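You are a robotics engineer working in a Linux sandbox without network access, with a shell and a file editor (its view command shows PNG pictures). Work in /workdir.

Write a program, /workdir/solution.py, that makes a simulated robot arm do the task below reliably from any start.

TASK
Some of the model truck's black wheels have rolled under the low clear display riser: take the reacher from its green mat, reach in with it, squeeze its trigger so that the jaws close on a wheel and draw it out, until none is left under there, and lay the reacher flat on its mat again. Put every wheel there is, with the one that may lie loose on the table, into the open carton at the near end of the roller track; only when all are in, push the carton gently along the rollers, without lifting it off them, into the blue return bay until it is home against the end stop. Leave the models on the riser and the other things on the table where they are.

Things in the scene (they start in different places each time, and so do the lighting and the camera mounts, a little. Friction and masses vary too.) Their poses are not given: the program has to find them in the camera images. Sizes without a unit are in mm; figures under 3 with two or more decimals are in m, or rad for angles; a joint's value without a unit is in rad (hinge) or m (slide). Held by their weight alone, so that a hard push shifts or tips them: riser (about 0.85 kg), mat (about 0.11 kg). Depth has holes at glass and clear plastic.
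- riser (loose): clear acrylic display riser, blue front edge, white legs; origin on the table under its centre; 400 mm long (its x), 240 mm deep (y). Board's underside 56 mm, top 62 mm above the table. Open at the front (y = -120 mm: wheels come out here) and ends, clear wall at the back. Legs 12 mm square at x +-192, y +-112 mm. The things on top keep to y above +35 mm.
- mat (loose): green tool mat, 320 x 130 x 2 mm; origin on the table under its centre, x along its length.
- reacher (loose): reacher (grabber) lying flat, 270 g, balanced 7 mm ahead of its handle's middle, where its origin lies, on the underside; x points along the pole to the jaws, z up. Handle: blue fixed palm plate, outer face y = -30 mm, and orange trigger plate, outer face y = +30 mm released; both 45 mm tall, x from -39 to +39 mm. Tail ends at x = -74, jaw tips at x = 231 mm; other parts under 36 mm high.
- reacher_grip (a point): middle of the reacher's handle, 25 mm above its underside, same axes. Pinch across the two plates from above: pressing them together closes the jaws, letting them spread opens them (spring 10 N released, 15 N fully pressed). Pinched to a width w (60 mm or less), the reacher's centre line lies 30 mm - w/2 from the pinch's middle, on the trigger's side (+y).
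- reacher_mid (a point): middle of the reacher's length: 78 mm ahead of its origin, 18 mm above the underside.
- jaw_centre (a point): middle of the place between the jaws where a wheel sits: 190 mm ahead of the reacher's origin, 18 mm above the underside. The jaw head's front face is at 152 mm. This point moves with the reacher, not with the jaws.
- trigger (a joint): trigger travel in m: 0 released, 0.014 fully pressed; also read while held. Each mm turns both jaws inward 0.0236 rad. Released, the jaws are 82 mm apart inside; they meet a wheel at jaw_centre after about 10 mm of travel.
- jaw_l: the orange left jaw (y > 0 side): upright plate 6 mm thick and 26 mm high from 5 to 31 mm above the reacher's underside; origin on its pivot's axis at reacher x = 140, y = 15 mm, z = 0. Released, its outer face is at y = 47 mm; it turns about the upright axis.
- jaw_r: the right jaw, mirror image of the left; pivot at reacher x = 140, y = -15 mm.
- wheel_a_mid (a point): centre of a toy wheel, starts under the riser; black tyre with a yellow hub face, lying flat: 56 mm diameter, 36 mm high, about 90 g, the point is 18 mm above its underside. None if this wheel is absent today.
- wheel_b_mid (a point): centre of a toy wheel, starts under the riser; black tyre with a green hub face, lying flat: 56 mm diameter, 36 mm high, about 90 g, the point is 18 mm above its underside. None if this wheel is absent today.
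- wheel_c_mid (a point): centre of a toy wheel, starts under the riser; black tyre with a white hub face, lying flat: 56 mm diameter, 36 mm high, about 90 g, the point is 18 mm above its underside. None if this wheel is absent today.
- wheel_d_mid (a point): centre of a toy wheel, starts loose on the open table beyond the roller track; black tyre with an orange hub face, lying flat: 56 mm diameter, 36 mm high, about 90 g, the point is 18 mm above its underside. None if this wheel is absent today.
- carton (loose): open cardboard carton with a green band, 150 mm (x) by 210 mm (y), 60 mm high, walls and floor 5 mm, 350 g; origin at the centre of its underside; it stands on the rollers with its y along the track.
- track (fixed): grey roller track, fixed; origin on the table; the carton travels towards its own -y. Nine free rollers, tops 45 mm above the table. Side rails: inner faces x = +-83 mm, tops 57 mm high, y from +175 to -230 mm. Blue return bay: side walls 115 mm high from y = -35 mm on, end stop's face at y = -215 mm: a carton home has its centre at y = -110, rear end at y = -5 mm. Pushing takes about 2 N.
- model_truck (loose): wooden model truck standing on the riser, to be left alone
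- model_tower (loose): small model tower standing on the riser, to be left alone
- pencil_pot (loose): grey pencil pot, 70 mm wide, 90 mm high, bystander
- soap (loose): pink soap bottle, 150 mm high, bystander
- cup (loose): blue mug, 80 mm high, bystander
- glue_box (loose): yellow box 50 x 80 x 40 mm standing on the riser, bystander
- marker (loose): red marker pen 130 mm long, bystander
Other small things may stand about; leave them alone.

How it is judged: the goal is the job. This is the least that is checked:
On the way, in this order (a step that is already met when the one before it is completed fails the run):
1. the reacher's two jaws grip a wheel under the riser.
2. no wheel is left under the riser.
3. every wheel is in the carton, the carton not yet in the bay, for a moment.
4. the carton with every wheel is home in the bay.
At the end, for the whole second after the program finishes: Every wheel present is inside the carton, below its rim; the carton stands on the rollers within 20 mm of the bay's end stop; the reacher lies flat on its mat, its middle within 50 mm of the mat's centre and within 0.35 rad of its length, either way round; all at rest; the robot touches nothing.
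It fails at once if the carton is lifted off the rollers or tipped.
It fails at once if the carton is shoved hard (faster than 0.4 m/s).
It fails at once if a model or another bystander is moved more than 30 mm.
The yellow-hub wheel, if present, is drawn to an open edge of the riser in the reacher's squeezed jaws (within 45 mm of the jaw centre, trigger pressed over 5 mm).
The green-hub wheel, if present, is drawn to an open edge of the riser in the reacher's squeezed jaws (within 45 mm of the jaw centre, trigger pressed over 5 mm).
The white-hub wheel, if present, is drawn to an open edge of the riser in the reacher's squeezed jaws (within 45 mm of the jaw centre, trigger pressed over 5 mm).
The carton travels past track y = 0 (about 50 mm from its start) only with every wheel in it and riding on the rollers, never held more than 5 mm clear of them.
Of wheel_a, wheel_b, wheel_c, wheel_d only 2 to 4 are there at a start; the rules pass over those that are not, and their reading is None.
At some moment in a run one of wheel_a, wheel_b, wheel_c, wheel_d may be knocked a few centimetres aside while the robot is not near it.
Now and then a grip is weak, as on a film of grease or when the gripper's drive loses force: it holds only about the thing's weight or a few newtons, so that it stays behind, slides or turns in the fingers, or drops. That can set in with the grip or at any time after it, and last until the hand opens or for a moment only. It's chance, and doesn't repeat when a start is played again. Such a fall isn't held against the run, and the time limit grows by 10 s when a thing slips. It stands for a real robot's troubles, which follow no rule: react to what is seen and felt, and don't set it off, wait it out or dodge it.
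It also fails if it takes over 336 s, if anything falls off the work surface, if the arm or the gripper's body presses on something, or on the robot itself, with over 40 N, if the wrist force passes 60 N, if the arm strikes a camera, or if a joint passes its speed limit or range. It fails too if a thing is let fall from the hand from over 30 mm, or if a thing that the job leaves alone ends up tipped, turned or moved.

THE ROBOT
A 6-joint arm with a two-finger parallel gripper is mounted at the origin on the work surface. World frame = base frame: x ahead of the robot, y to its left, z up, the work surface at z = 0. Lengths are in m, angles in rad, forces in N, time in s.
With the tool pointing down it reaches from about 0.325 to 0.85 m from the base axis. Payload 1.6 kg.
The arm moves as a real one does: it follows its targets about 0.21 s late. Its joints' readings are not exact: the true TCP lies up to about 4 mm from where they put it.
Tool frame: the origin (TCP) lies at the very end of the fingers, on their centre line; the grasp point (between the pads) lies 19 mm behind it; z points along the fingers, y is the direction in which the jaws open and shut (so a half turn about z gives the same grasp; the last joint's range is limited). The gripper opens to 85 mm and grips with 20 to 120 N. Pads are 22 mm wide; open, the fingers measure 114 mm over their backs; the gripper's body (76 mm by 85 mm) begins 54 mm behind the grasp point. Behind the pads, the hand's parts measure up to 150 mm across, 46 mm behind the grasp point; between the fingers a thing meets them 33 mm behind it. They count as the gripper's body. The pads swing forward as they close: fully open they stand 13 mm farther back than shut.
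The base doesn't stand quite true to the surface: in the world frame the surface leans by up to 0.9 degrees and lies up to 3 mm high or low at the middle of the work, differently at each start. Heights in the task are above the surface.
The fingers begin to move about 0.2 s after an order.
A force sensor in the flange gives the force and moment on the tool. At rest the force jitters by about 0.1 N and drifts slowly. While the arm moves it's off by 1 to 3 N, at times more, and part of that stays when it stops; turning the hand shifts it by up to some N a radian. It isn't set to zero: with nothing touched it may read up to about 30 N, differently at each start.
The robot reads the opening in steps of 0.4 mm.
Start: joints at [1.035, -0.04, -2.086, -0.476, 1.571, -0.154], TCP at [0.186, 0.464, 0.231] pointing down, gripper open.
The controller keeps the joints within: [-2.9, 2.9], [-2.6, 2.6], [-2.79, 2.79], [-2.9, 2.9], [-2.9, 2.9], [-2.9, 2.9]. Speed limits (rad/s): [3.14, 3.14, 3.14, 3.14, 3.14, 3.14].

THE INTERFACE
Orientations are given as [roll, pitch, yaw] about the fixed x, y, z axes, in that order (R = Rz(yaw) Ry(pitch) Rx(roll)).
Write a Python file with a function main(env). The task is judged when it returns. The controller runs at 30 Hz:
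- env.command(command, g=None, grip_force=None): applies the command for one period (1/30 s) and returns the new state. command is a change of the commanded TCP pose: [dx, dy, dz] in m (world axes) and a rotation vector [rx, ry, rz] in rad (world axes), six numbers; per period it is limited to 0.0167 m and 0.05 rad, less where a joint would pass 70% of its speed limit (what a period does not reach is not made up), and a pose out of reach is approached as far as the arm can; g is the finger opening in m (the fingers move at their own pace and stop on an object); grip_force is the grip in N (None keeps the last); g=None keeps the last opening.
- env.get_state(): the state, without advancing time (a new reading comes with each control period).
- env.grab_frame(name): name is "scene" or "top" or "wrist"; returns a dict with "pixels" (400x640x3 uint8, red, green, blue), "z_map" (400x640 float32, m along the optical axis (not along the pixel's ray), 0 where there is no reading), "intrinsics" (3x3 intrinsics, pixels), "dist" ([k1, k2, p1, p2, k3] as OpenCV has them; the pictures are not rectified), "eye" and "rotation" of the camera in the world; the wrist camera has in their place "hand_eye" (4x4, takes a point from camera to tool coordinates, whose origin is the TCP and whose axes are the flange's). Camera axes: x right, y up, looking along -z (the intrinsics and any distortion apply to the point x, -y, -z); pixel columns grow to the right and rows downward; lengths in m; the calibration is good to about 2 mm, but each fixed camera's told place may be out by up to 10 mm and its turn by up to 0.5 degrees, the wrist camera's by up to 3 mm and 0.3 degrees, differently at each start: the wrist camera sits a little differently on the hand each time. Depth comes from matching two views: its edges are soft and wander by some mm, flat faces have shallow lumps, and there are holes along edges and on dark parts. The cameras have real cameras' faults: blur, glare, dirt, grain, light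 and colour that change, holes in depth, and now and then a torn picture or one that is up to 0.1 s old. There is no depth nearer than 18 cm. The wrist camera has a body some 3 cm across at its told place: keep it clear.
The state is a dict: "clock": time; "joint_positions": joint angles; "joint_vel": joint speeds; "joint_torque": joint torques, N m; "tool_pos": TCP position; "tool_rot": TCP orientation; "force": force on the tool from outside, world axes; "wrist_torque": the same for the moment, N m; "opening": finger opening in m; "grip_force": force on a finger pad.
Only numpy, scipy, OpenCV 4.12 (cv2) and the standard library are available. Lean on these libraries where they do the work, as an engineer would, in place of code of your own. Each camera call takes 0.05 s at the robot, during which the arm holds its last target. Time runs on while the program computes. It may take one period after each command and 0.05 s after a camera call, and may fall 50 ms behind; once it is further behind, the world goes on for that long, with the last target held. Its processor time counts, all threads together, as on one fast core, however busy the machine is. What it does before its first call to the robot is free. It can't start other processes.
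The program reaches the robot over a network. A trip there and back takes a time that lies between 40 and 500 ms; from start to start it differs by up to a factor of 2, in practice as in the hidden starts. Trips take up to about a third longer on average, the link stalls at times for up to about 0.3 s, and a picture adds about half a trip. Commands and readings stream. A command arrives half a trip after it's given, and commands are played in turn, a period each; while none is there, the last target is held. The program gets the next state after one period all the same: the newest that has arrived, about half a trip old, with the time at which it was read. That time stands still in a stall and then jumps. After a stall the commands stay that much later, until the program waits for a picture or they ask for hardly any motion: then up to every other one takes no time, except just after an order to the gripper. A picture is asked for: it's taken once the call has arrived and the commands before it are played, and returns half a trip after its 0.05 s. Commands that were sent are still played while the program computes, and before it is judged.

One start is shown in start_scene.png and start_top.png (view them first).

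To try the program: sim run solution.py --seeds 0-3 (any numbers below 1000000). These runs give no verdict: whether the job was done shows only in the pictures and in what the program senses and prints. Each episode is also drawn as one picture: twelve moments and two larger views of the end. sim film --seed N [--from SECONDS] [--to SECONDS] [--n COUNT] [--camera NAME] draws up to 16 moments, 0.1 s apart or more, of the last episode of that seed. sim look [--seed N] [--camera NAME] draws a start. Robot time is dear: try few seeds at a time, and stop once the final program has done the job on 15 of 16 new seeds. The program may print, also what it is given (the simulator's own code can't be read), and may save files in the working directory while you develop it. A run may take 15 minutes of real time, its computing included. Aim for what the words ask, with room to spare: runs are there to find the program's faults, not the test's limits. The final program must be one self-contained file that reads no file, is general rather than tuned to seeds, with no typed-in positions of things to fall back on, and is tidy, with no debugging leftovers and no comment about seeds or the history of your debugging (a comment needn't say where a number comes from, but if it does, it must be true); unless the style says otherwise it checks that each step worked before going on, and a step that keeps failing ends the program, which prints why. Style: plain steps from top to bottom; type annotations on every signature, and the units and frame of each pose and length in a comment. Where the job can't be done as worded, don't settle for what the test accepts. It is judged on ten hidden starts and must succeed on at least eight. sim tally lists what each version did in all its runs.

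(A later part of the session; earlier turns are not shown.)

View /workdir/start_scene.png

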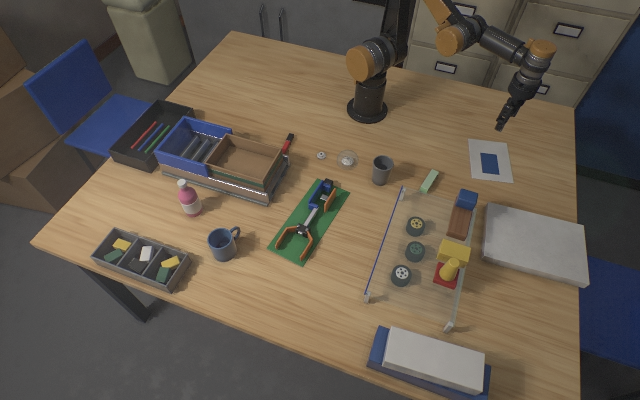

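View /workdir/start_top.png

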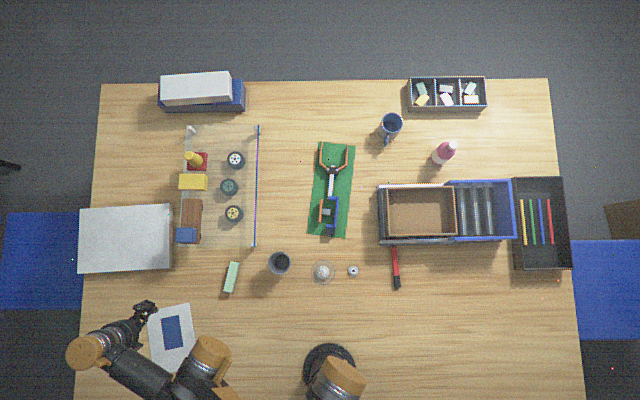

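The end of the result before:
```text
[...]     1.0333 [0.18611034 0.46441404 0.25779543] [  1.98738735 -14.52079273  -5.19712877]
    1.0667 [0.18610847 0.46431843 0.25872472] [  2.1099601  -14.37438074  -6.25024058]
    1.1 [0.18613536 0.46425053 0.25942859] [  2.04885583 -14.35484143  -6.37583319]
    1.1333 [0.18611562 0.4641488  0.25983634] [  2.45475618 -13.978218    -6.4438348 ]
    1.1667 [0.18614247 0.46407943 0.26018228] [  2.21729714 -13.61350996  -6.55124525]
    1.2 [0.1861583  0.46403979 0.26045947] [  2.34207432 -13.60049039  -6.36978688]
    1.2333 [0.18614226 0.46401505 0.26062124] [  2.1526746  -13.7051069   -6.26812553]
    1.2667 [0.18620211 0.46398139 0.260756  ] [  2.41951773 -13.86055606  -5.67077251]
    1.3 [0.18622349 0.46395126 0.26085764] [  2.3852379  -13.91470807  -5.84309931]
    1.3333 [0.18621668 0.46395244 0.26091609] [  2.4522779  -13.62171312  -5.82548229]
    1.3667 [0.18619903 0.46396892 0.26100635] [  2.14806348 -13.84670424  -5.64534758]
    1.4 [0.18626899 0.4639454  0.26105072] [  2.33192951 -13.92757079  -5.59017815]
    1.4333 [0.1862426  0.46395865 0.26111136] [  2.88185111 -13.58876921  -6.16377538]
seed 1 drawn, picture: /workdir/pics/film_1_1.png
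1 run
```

```bash
cd /workdir; cat > a0.py <<'E'
import pickle,cv2,numpy as np
from scipy.spatial.transform import Rotation as Rot
d=pickle.load(open('d/p0.pkl','rb'))
def ortho(f,z=0,res=0.001,x0=0.15,x1=0.9,y0=-0.65,y1=0.55):
    R=Rot.from_euler('xyz',f['rotation']).as_matrix()@np.diag([1,-1,-1])
    X,Y=np.meshgrid(np.arange(x1,x0,-res),np.arange(y1,y0,-res),indexing='ij')
    P=(np.stack([X,Y,X*0+z],-1).reshape(-1,3)-f['eye'])@R
    uv=cv2.projectPoints(P,np.zeros(3),np.zeros(3),f['intrinsics'],f['dist'])[0].reshape(*X.shape,2).astype(np.float32)
    return cv2.remap(f['pixels'],uv[...,0],uv[...,1],cv2.INTER_CUBIC)[...,::-1].copy()
a=ortho(d['top']);b=ortho(d['scene'])
for im in (a,b):
  for x in np.arange(.2,.9,.1): cv2.putText(im,f'{x:.1f}',(0,int((.9-x)*1000)),0,.4,(0,0,255))
  for y in np.arange(-.6,.55,.1): cv2.putText(im,f'|{y:.1f}',(int((.55-y)*1000),740),0,.4,(0,0,255))
cv2.imwrite('m.png',np.vstack([a,b]))
E
python3 a0.py
```

View /workdir/m.png

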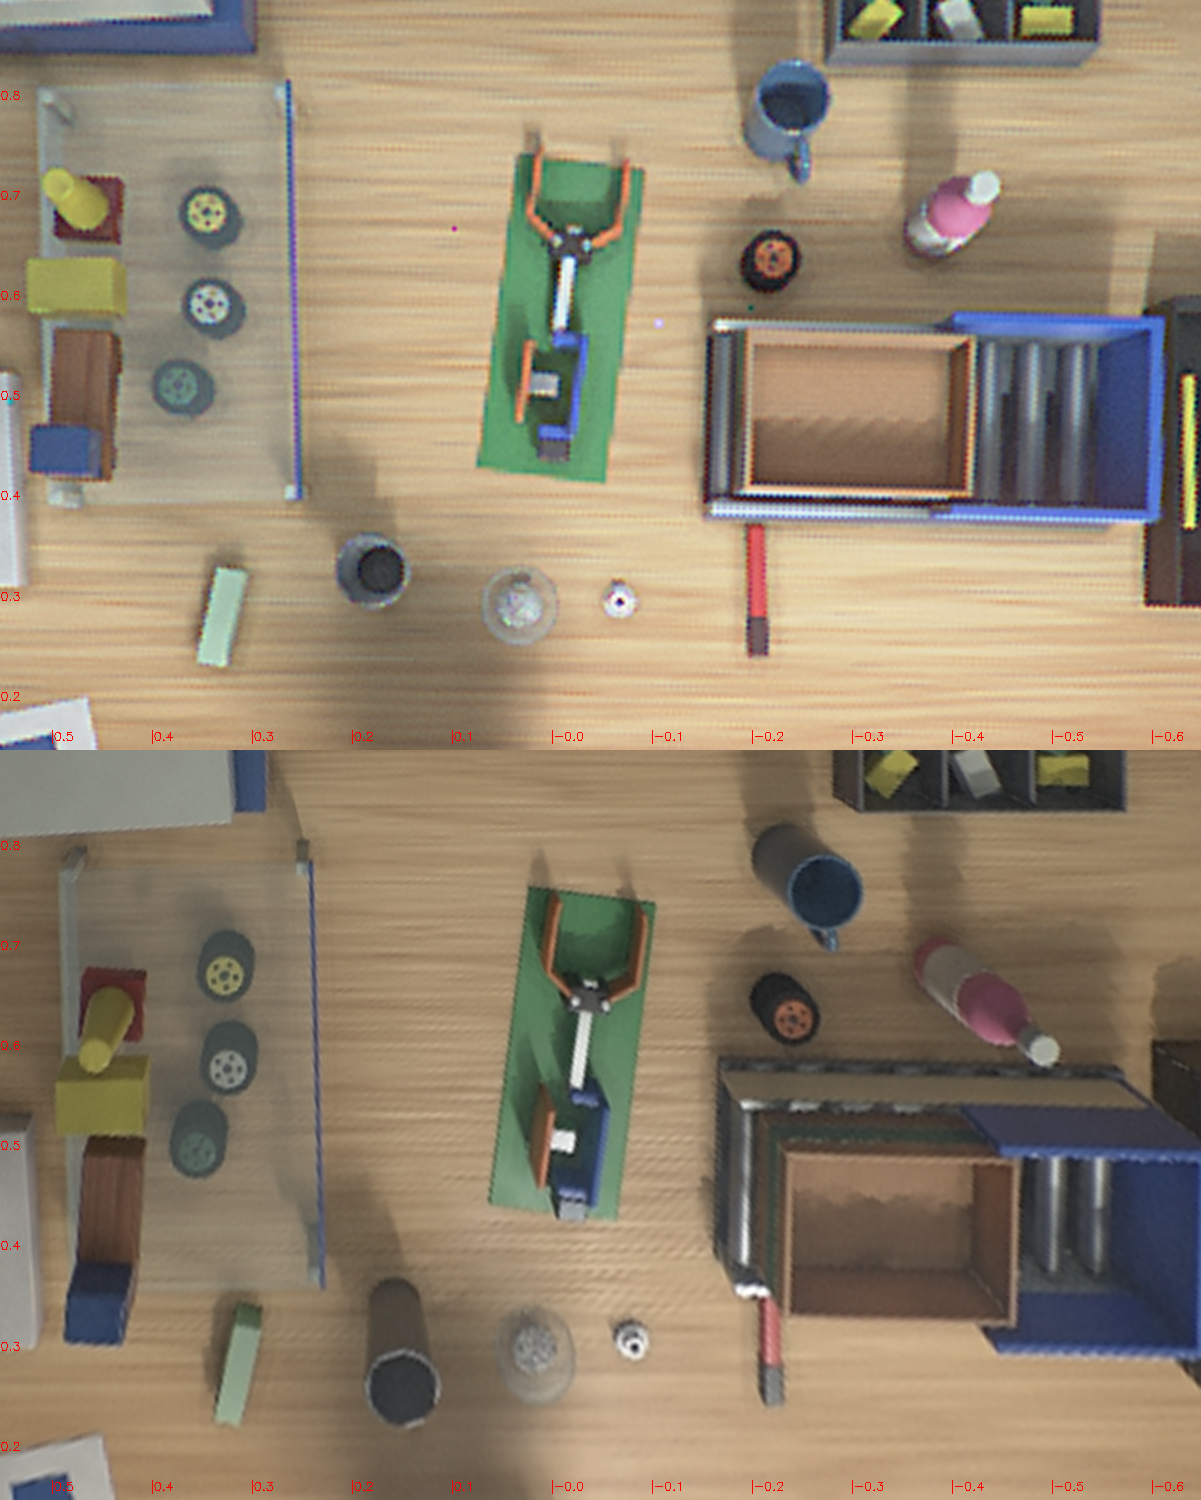

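```bash
cd /workdir; cat > probe1.py <<'E'
import numpy as np, pickle, time, os
from scipy.spatial.transform import Rotation as Rot
def down(yaw): return Rot.from_euler('xyz',[np.pi,0,yaw])
class A:
    def __init__(s,env):
        s.env=env; s.s=env.get_state(); s.p=s.s['tool_pos'].copy(); s.R=Rot.from_euler('xyz',s.s['tool_rot'])
    def move(s,p,R,v=0.25,w=1.0):
        p=np.array(p,float); dp=p-s.p; dr=(R*s.R.inv()).as_rotvec()
        T=max(np.linalg.norm(dp)/v,np.linalg.norm(dr)/w,0.3)*1.5
        n=int(T*30); u=np.linspace(0,1,n+1); u=3*u**2-2*u**3
        for d in np.diff(u): s.s=s.env.command(np.r_[dp*d,dr*d])
        s.p=p;s.R=R
        for i in range(25): s.s=s.env.command(np.zeros(6))
        print(round(s.s['clock'],2),p,np.round((s.s['tool_pos']-p)*1000,2),np.round((Rot.from_euler('xyz',s.s['tool_rot'])*R.inv()).as_rotvec()*1000,1),s.s['force'].round(1),s.s['joint_positions'].round(2))
def main(env):
    a=A(env); out=[]
    def shot(n):
        f=env.grab_frame(n); f['name']=n; f['state']=env.command(np.zeros(6)); out.append(f)
    shot('top');shot('scene')
    a.move([.186,.464,.3],a.R)
    for p,y in [([.58,.28,.22],1.57),([.58,.28,.14],1.57),([.52,.28,.16],0),([.58,0,.16],0),([.5,0,.1],0),([.58,0,.16],1.57),([.5,-.28,.25],0),([.5,-.33,.25],-1.57)]:
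        a.move(p,down(y)); shot('wrist')
    pickle.dump(out,open(f'd/p1_{len(os.listdir("d"))}.pkl','wb'))
E
sim run probe1.py --seeds 1-2; ls d
```

```text
seed 1: ran (25.91 s)
  peaks (forces smoothed over 0.04 s; joint_speed as a share of its limit): {'wrist_N': 1.22, 'joint_speed': 0.32}
  printed:
    1.61 [0.186 0.464 0.3  ] [1.   0.12 1.24] [ 2.8 -2.8 -1.2] [  2.2 -13.8  -6.2] [ 1.03 -0.11 -1.93 -0.25  1.57 -0.15]
    5.08 [0.58 0.28 0.22] [0.56 1.44 1.47] [ 7.1 -1.  -0. ] [  2.8 -13.   -6.2] [ 0.33  0.35 -1.66 -0.44  1.58 -1.24]
    6.57 [0.58 0.28 0.14] [1.1  0.18 1.56] [ 4.  -1.9 -1.1] [  2.9 -12.3  -6.3] [ 0.33  0.46 -1.76 -0.66  1.57 -1.24]
    9.93 [0.52 0.28 0.16] [1.06 0.14 1.4 ] [-1.7 -4.  -1.2] [ -1.3 -13.5  -6. ] [ 0.36  0.31 -1.92 -0.66  1.57  0.37]
    12.67 [0.58 0.   0.16] [1.01 0.21 1.38] [-1.8 -3.9 -1. ] [ -2.  -13.6  -5.6] [-0.13  0.28 -1.96 -0.68  1.57 -0.13]
    14.26 [0.5 0.  0.1] [1.13 0.1  1.46] [-1.7 -4.1 -1.2] [ -1.5 -14.   -6.4] [-0.15  0.24 -2.27 -0.94  1.57 -0.15]
    17.62 [0.58 0.   0.16] [1.02 0.16 1.4 ] [ 4.  -1.8 -1. ] [  2.9 -12.4  -6.3] [-0.13  0.28 -1.96 -0.67  1.58 -1.7 ]
    20.98 [ 0.5  -0.28  0.25] [1.02 0.18 1.37] [-1.8 -3.8 -1.1] [ -1.5 -14.5  -5.8] [-0.64  0.13 -1.84 -0.41  1.57 -0.64]
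    24.34 [ 0.5  -0.33  0.25] [1.07 0.17 1.43] [-3.9  1.6 -1.1] [-2.6 -9.  -6.5] [-0.71  0.2  -1.76 -0.39  1.57  0.86]
seed 2: ran (25.49 s)
  peaks (forces smoothed over 0.04 s; joint_speed as a share of its limit): {'wrist_N': 1.23, 'joint_speed': 0.32}
  printed:
    1.55 [0.186 0.464 0.3  ] [0.27 0.44 0.4 ] [ 2.1 -0.7 -0.1] [ -0.1  -5.5 -20.5] [ 1.04 -0.11 -1.94 -0.25  1.57 -0.15]
    5.02 [0.58 0.28 0.22] [-0.09  1.47  0.54] [5.4 1.  0.4] [ -0.1  -4.3 -21.4] [ 0.33  0.35 -1.66 -0.44  1.58 -1.24]
    6.47 [0.58 0.28 0.14] [0.36 0.48 0.71] [ 2.5 -0.2 -0.2] [ -0.1  -5.1 -20.9] [ 0.33  0.46 -1.76 -0.66  1.57 -1.24]
    9.79 [0.52 0.28 0.16] [0.3  0.5  0.53] [ 0.2 -2.6 -0.3] [ -1.9  -6.6 -20.6] [ 0.36  0.31 -1.93 -0.67  1.57  0.37]
    12.47 [0.58 0.   0.16] [0.31 1.23 0.51] [ 1.8 -2.7  0.5] [ -1.8  -6.5 -21.1] [-0.13  0.28 -1.96 -0.68  1.57 -0.13]
    14.04 [0.5 0.  0.1] [0.32 0.48 0.52] [ 0.2 -2.4 -0.2] [ -0.8  -5.8 -21.7] [-0.15  0.24 -2.27 -0.95  1.57 -0.15]
    17.37 [0.58 0.   0.16] [0.26 0.5  0.52] [2.3 0.1 0.1] [ -0.8  -5.4 -21.3] [-0.13  0.28 -1.96 -0.67  1.57 -1.7 ]
    20.68 [ 0.5  -0.28  0.25] [0.5  0.91 0.51] [ 1.1 -3.1  0.2] [ -1.6  -6.  -21.6] [-0.64  0.13 -1.84 -0.41  1.57 -0.64]
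    24.0 [ 0.5  -0.33  0.25] [0.26 0.49 0.48] [-2.4 -0.1 -0.1] [ -3.4  -4.7 -20.5] [-0.71  0.2  -1.76 -0.39  1.57  0.86]
seed 1 drawn, picture: /workdir/pics/film_3_1.png
seed 2 drawn, picture: /workdir/pics/film_3_2.png
2 run
p0.pkl
p1_1.pkl
p1_2.pkl
```

```bash
cd /workdir; python3 -c "
import cv2,numpy as np,pickle
for k in (1,2):
  o=pickle.load(open(f'd/p1_{k}.pkl','rb'))[2:]
  im=[f['pixels'][...,::-1] for f in o]
  cv2.imwrite(f'm{k}.png',np.vstack([np.hstack(im[i:i+2]) for i in (0,2,4,6)]))
  im=[cv2.applyColorMap(np.clip((f['z_map']-.15)/.4*255,0,255).astype('uint8'),cv2.COLORMAP_TURBO)*(f['z_map']>0)[...,None] for f in o]
  cv2.imwrite(f'z{k}.png',np.vstack([np.hstack(im[i:i+2]) for i in (0,2,4,6)]))
"
```

View /workdir/m1.png

View /workdir/z1.png

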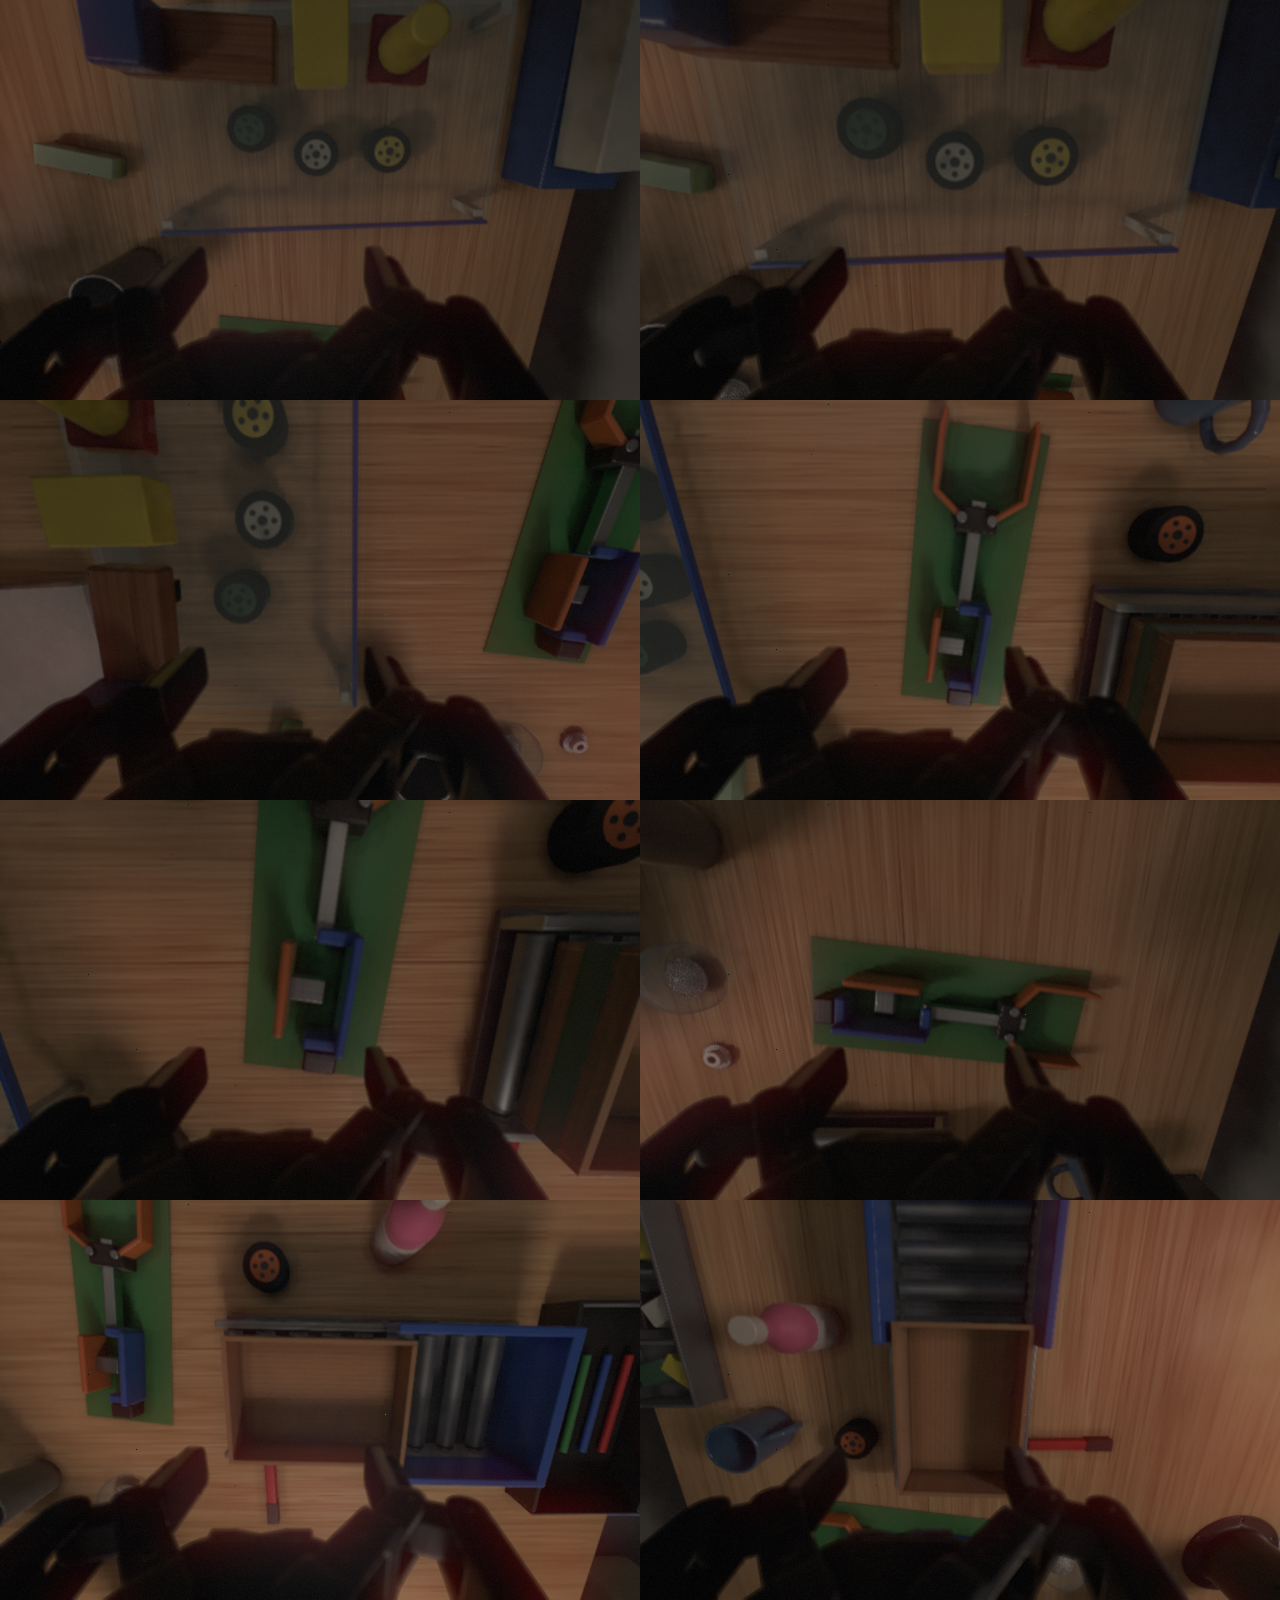

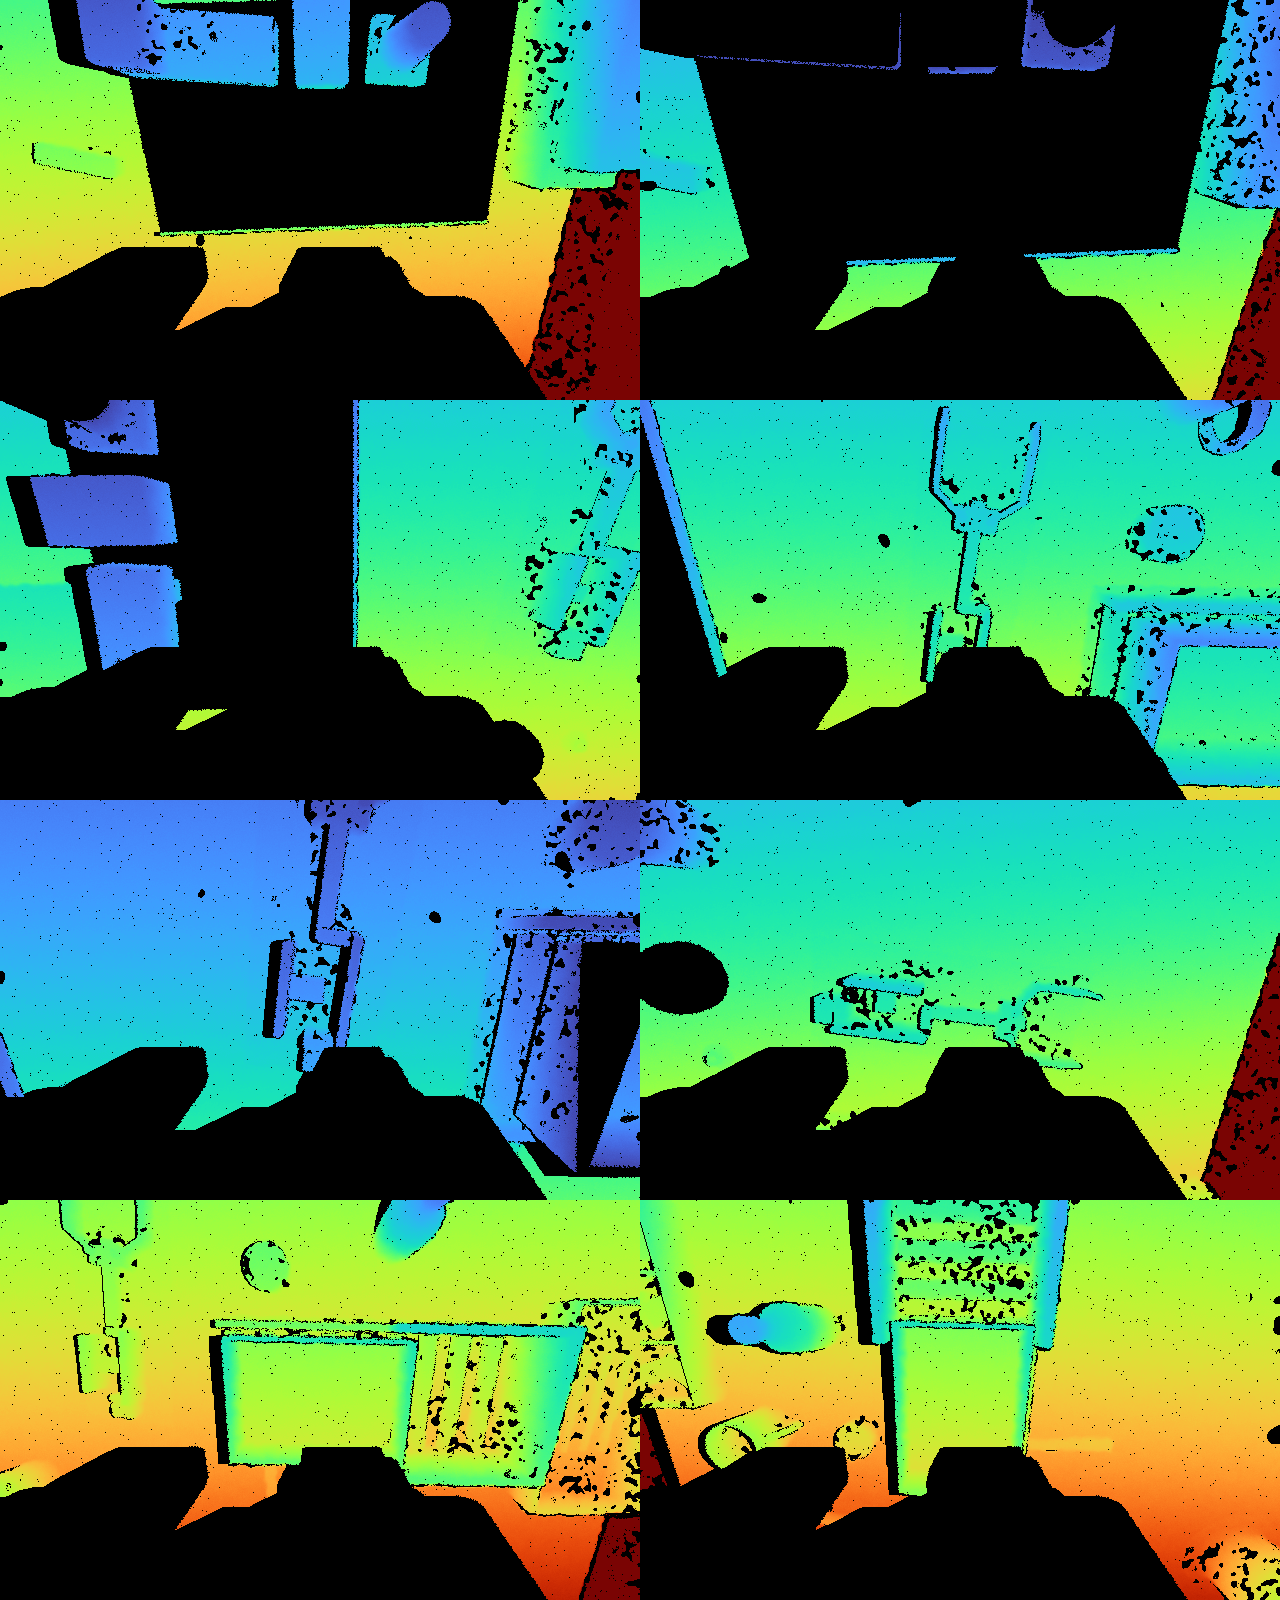

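```bash
cd /workdir; cat > a1.py <<'E'
import pickle,cv2,numpy as np
from scipy.spatial.transform import Rotation as Rot
def pose(f):
    F=np.diag([1,-1,-1.])
    if 'hand_eye' in f:
        R=Rot.from_euler('xyz',f['state']['tool_rot']).as_matrix()
        return R@f['hand_eye'][:3,:3]@F, f['state']['tool_pos']+R@f['hand_eye'][:3,3]
    return Rot.from_euler('xyz',f['rotation']).as_matrix()@F,f['eye']
def cloud(f):
    R,e=pose(f); u,v=np.meshgrid(np.arange(640.),np.arange(400.))
    n=cv2.undistortPoints(np.stack([u,v],-1).reshape(-1,1,2),f['intrinsics'],f['dist']).reshape(400,640,2)
    return (np.dstack([n,u*0+1])*f['z_map'][...,None])@R.T+e
if __name__=='__main__':
  rows=[]
  for k in (1,2):
    o=pickle.load(open(f'd/p1_{k}.pkl','rb'))
    for f in o:
        P=cloud(f); m=(f['z_map']>0)&(abs(P[...,2])<.02); Q=P[m]
        for t in (.02,.006,.003,.002):
            A=np.c_[Q[:,0]-.55,Q[:,1],Q[:,0]*0+1]
            c=np.linalg.lstsq(A,Q[:,2],rcond=None)[0]; r=Q[:,2]-A@c; Q=Q[abs(r)<max(t,2*r.std())]
        print(k,f['name'],(c*1000).round(1),(r.std()*1000).round(2),len(Q))
    rows.append(np.hstack([cv2.applyColorMap(np.clip((cloud(f)[...,2]+.02)/.16*255,0,255).astype('uint8'),cv2.COLORMAP_TURBO)*(f['z_map']>0)[...,None] for f in o[:2]]))
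  cv2.imwrite('m.png',np.vstack(rows))
E
python3 a1.py
```

View /workdir/m.png

View /workdir/m2.png

```text
1 top [-15.1   6.6   0.3] 3.18 92547
1 scene [-10.5   2.9 -11.2] 3.1 86686
1 wrist [-18.7  -8.3   1.7] 0.87 55672
1 wrist [-18.6  -4.5   0.6] 0.95 40572
1 wrist [-16.9  -5.9   0.7] 1.0 79789
1 wrist [-21.3  -1.7   0.1] 1.03 119030
1 wrist [-19.7  -2.3  -0.4] 1.02 125118
1 wrist [-21.3  -5.8  -0. ] 0.95 149118
1 wrist [-21.3   1.8   0.5] 1.36 95496
1 wrist [-17.6   2.7   0.7] 0.94 105453
2 top [ 5.5 10.6 10.8] 2.91 84442
2 scene [ 2.2 17.3 -5.4] 3.14 80403
2 wrist [-0.2  4.4 -0.8] 0.86 55459
2 wrist [-0.7  5.2 -1.2] 0.74 41104
2 wrist [0.4 1.4 0. ] 1.04 78352
2 wrist [-5.   5.6 -1.9] 1.03 118664
2 wrist [-3.7  6.  -2.2] 1.02 130250
2 wrist [-2.6  7.1 -2. ] 0.99 151462
2 wrist [-5.8  8.6 -2.6] 1.6 99040
2 wrist [-5.9 12.2 -2.2] 0.95 107108
```

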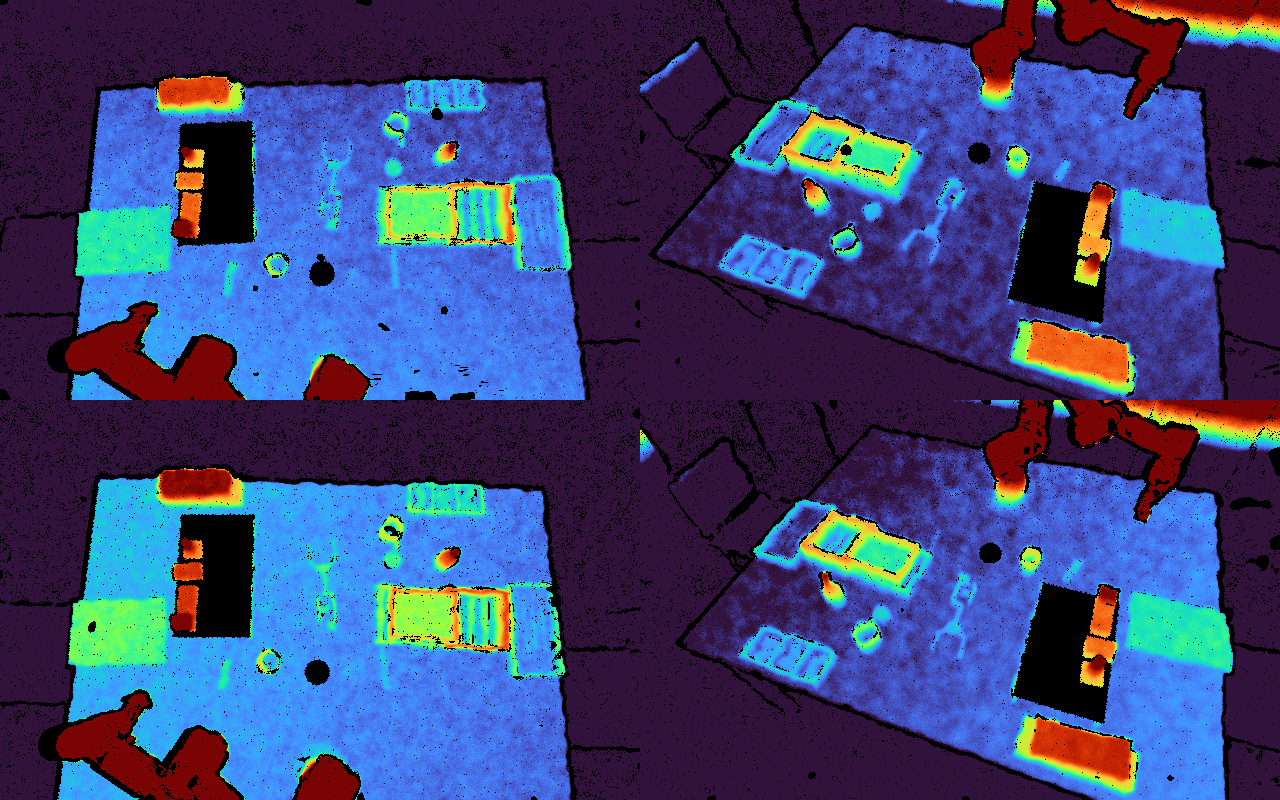

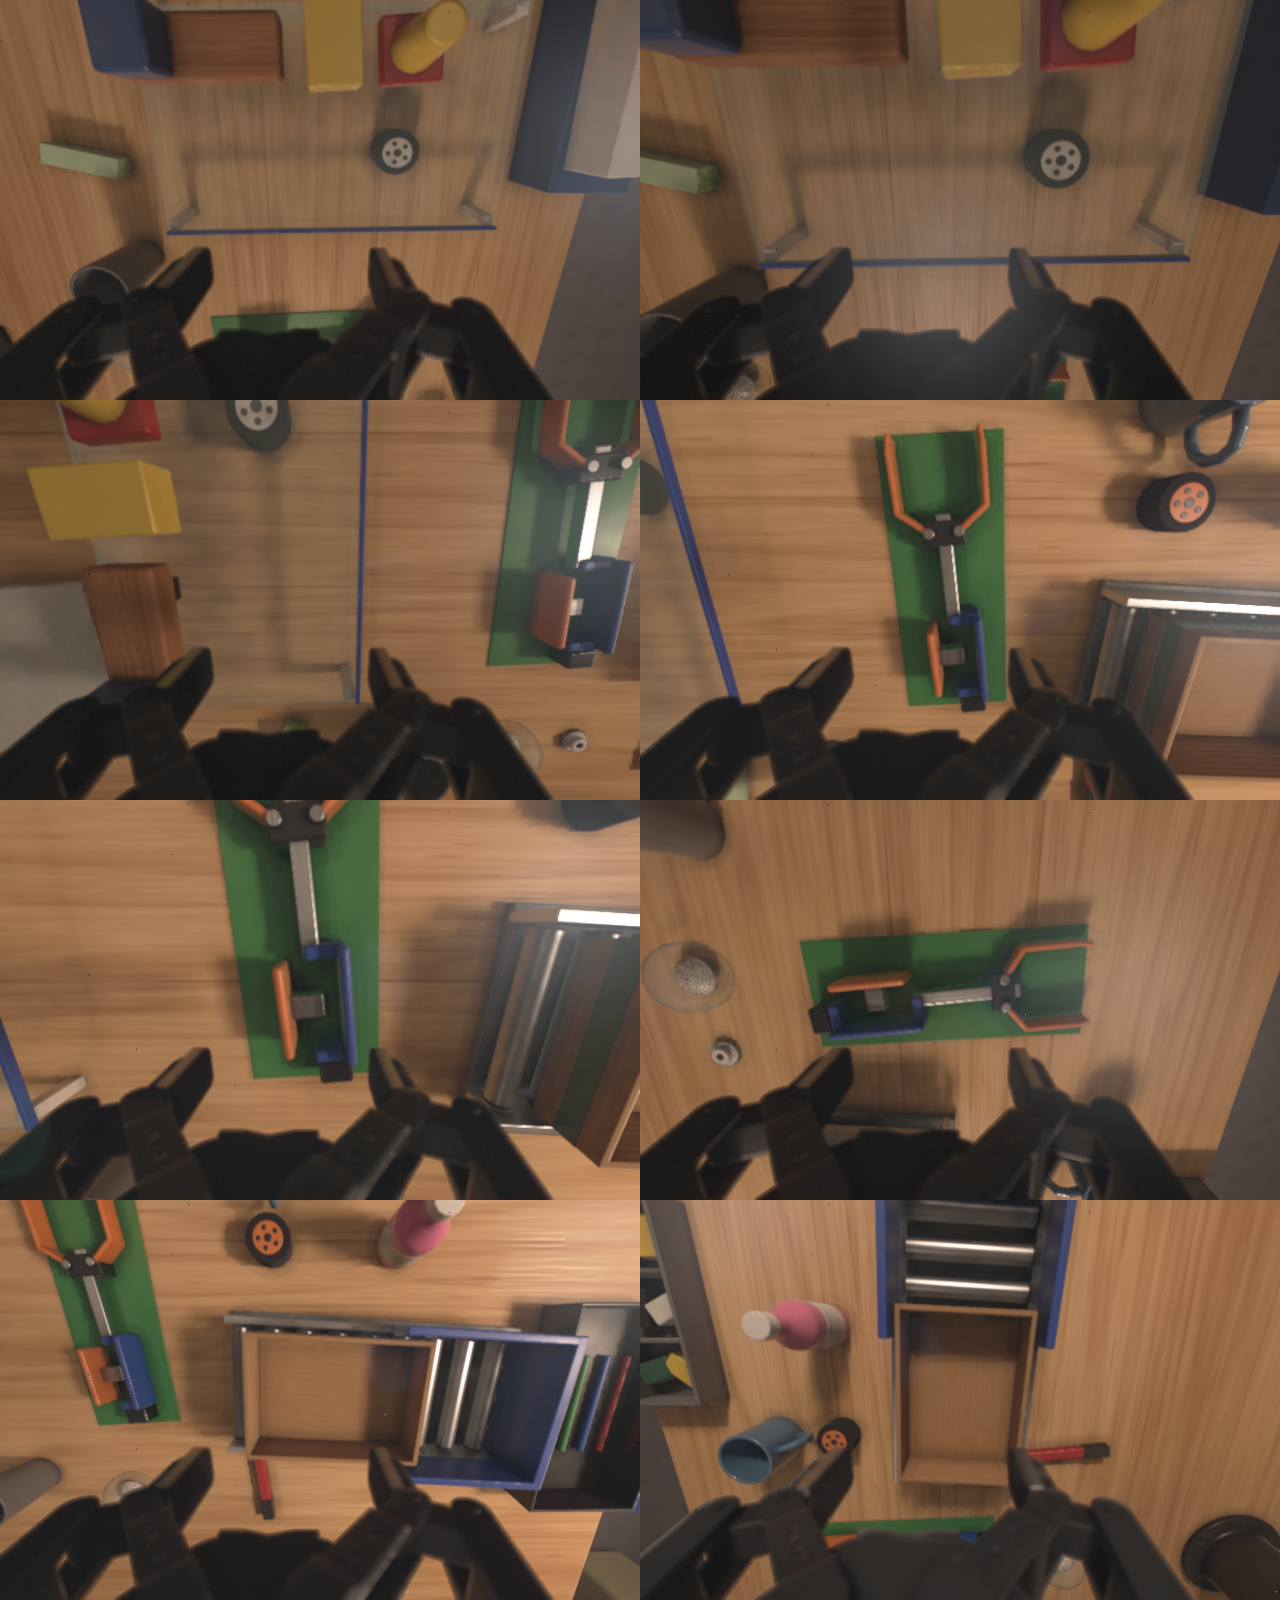

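```bash
cd /workdir; cat > a2.py <<'E'
from a1 import *
def ortho(f,c,size,z,res=0.0005):
    R,e=pose(f)
    X,Y=np.meshgrid(c[0]+np.arange(-size[0]/2,size[0]/2,res),c[1]-np.arange(-size[1]/2,size[1]/2,res))
    P=(np.stack([X,Y,X*0+z],-1).reshape(-1,3)-e)@R
    uv=cv2.projectPoints(P,np.zeros(3),np.zeros(3),f['intrinsics'],f['dist'])[0].reshape(*X.shape,2).astype(np.float32)
    return cv2.remap(f['pixels'],uv[...,0],uv[...,1],cv2.INTER_CUBIC)[...,::-1].copy()
def hm(f,c,size,res,zmax):
    P=cloud(f)[f['z_map']>0]; P=P[np.argsort(P[:,2])]
    im=np.zeros((int(size[1]/res),int(size[0]/res),3),'uint8')
    col=cv2.applyColorMap(np.clip(P[:,2]/zmax*255,0,255).astype('uint8')[:,None],cv2.COLORMAP_TURBO)[:,0]
    u=((P[:,0]-c[0]+size[0]/2)/res).astype(int);v=((c[1]-P[:,1]+size[1]/2)/res).astype(int)
    m=(u>=0)&(v>=0)&(u<im.shape[1]-1)&(v<im.shape[0]-1)
    for a in(0,1):
      for b in (0,1): im[v[m]+a,u[m]+b]=col[m]
    return im
if __name__=='__main__':
  o=pickle.load(open('d/p1_2.pkl','rb'))
  c=(.585,0.0);s=(.36,.16)
  A=np.vstack([np.hstack([ortho(o[i],c,s,.034),hm(o[i],c,s,.0005,.05)]) for i in (5,6)])
  c=(.48,-0.36);s=(.36,.48)
  B=np.hstack([ortho(o[9],c,s,.105),hm(o[9],c,s,.0005,.12)])
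  cv2.imwrite('m.png',np.vstack([A,B]))
  rows=[]
  for k in (1,2):
    o=pickle.load(open(f'd/p1_{k}.pkl','rb'))
    r=[ortho(o[i],(.59,.32),(.44,.22),.036,.001) for i in (0,1,2)]
    r=[np.clip(x*(130/x.mean()),0,255).astype('uint8') for x in r]
    rows.append(np.hstack(r))
    x=np.hstack(r).astype(float)
    rows.append(np.repeat(np.clip(np.log((x[...,2]+5)/(x[...,0]+5))*250+60,0,255).astype('uint8')[...,None],3,2))
  cv2.imwrite('m2.png',np.vstack(rows))
E
python3 a2.py
```

View /workdir/m.png

View /workdir/m2.png

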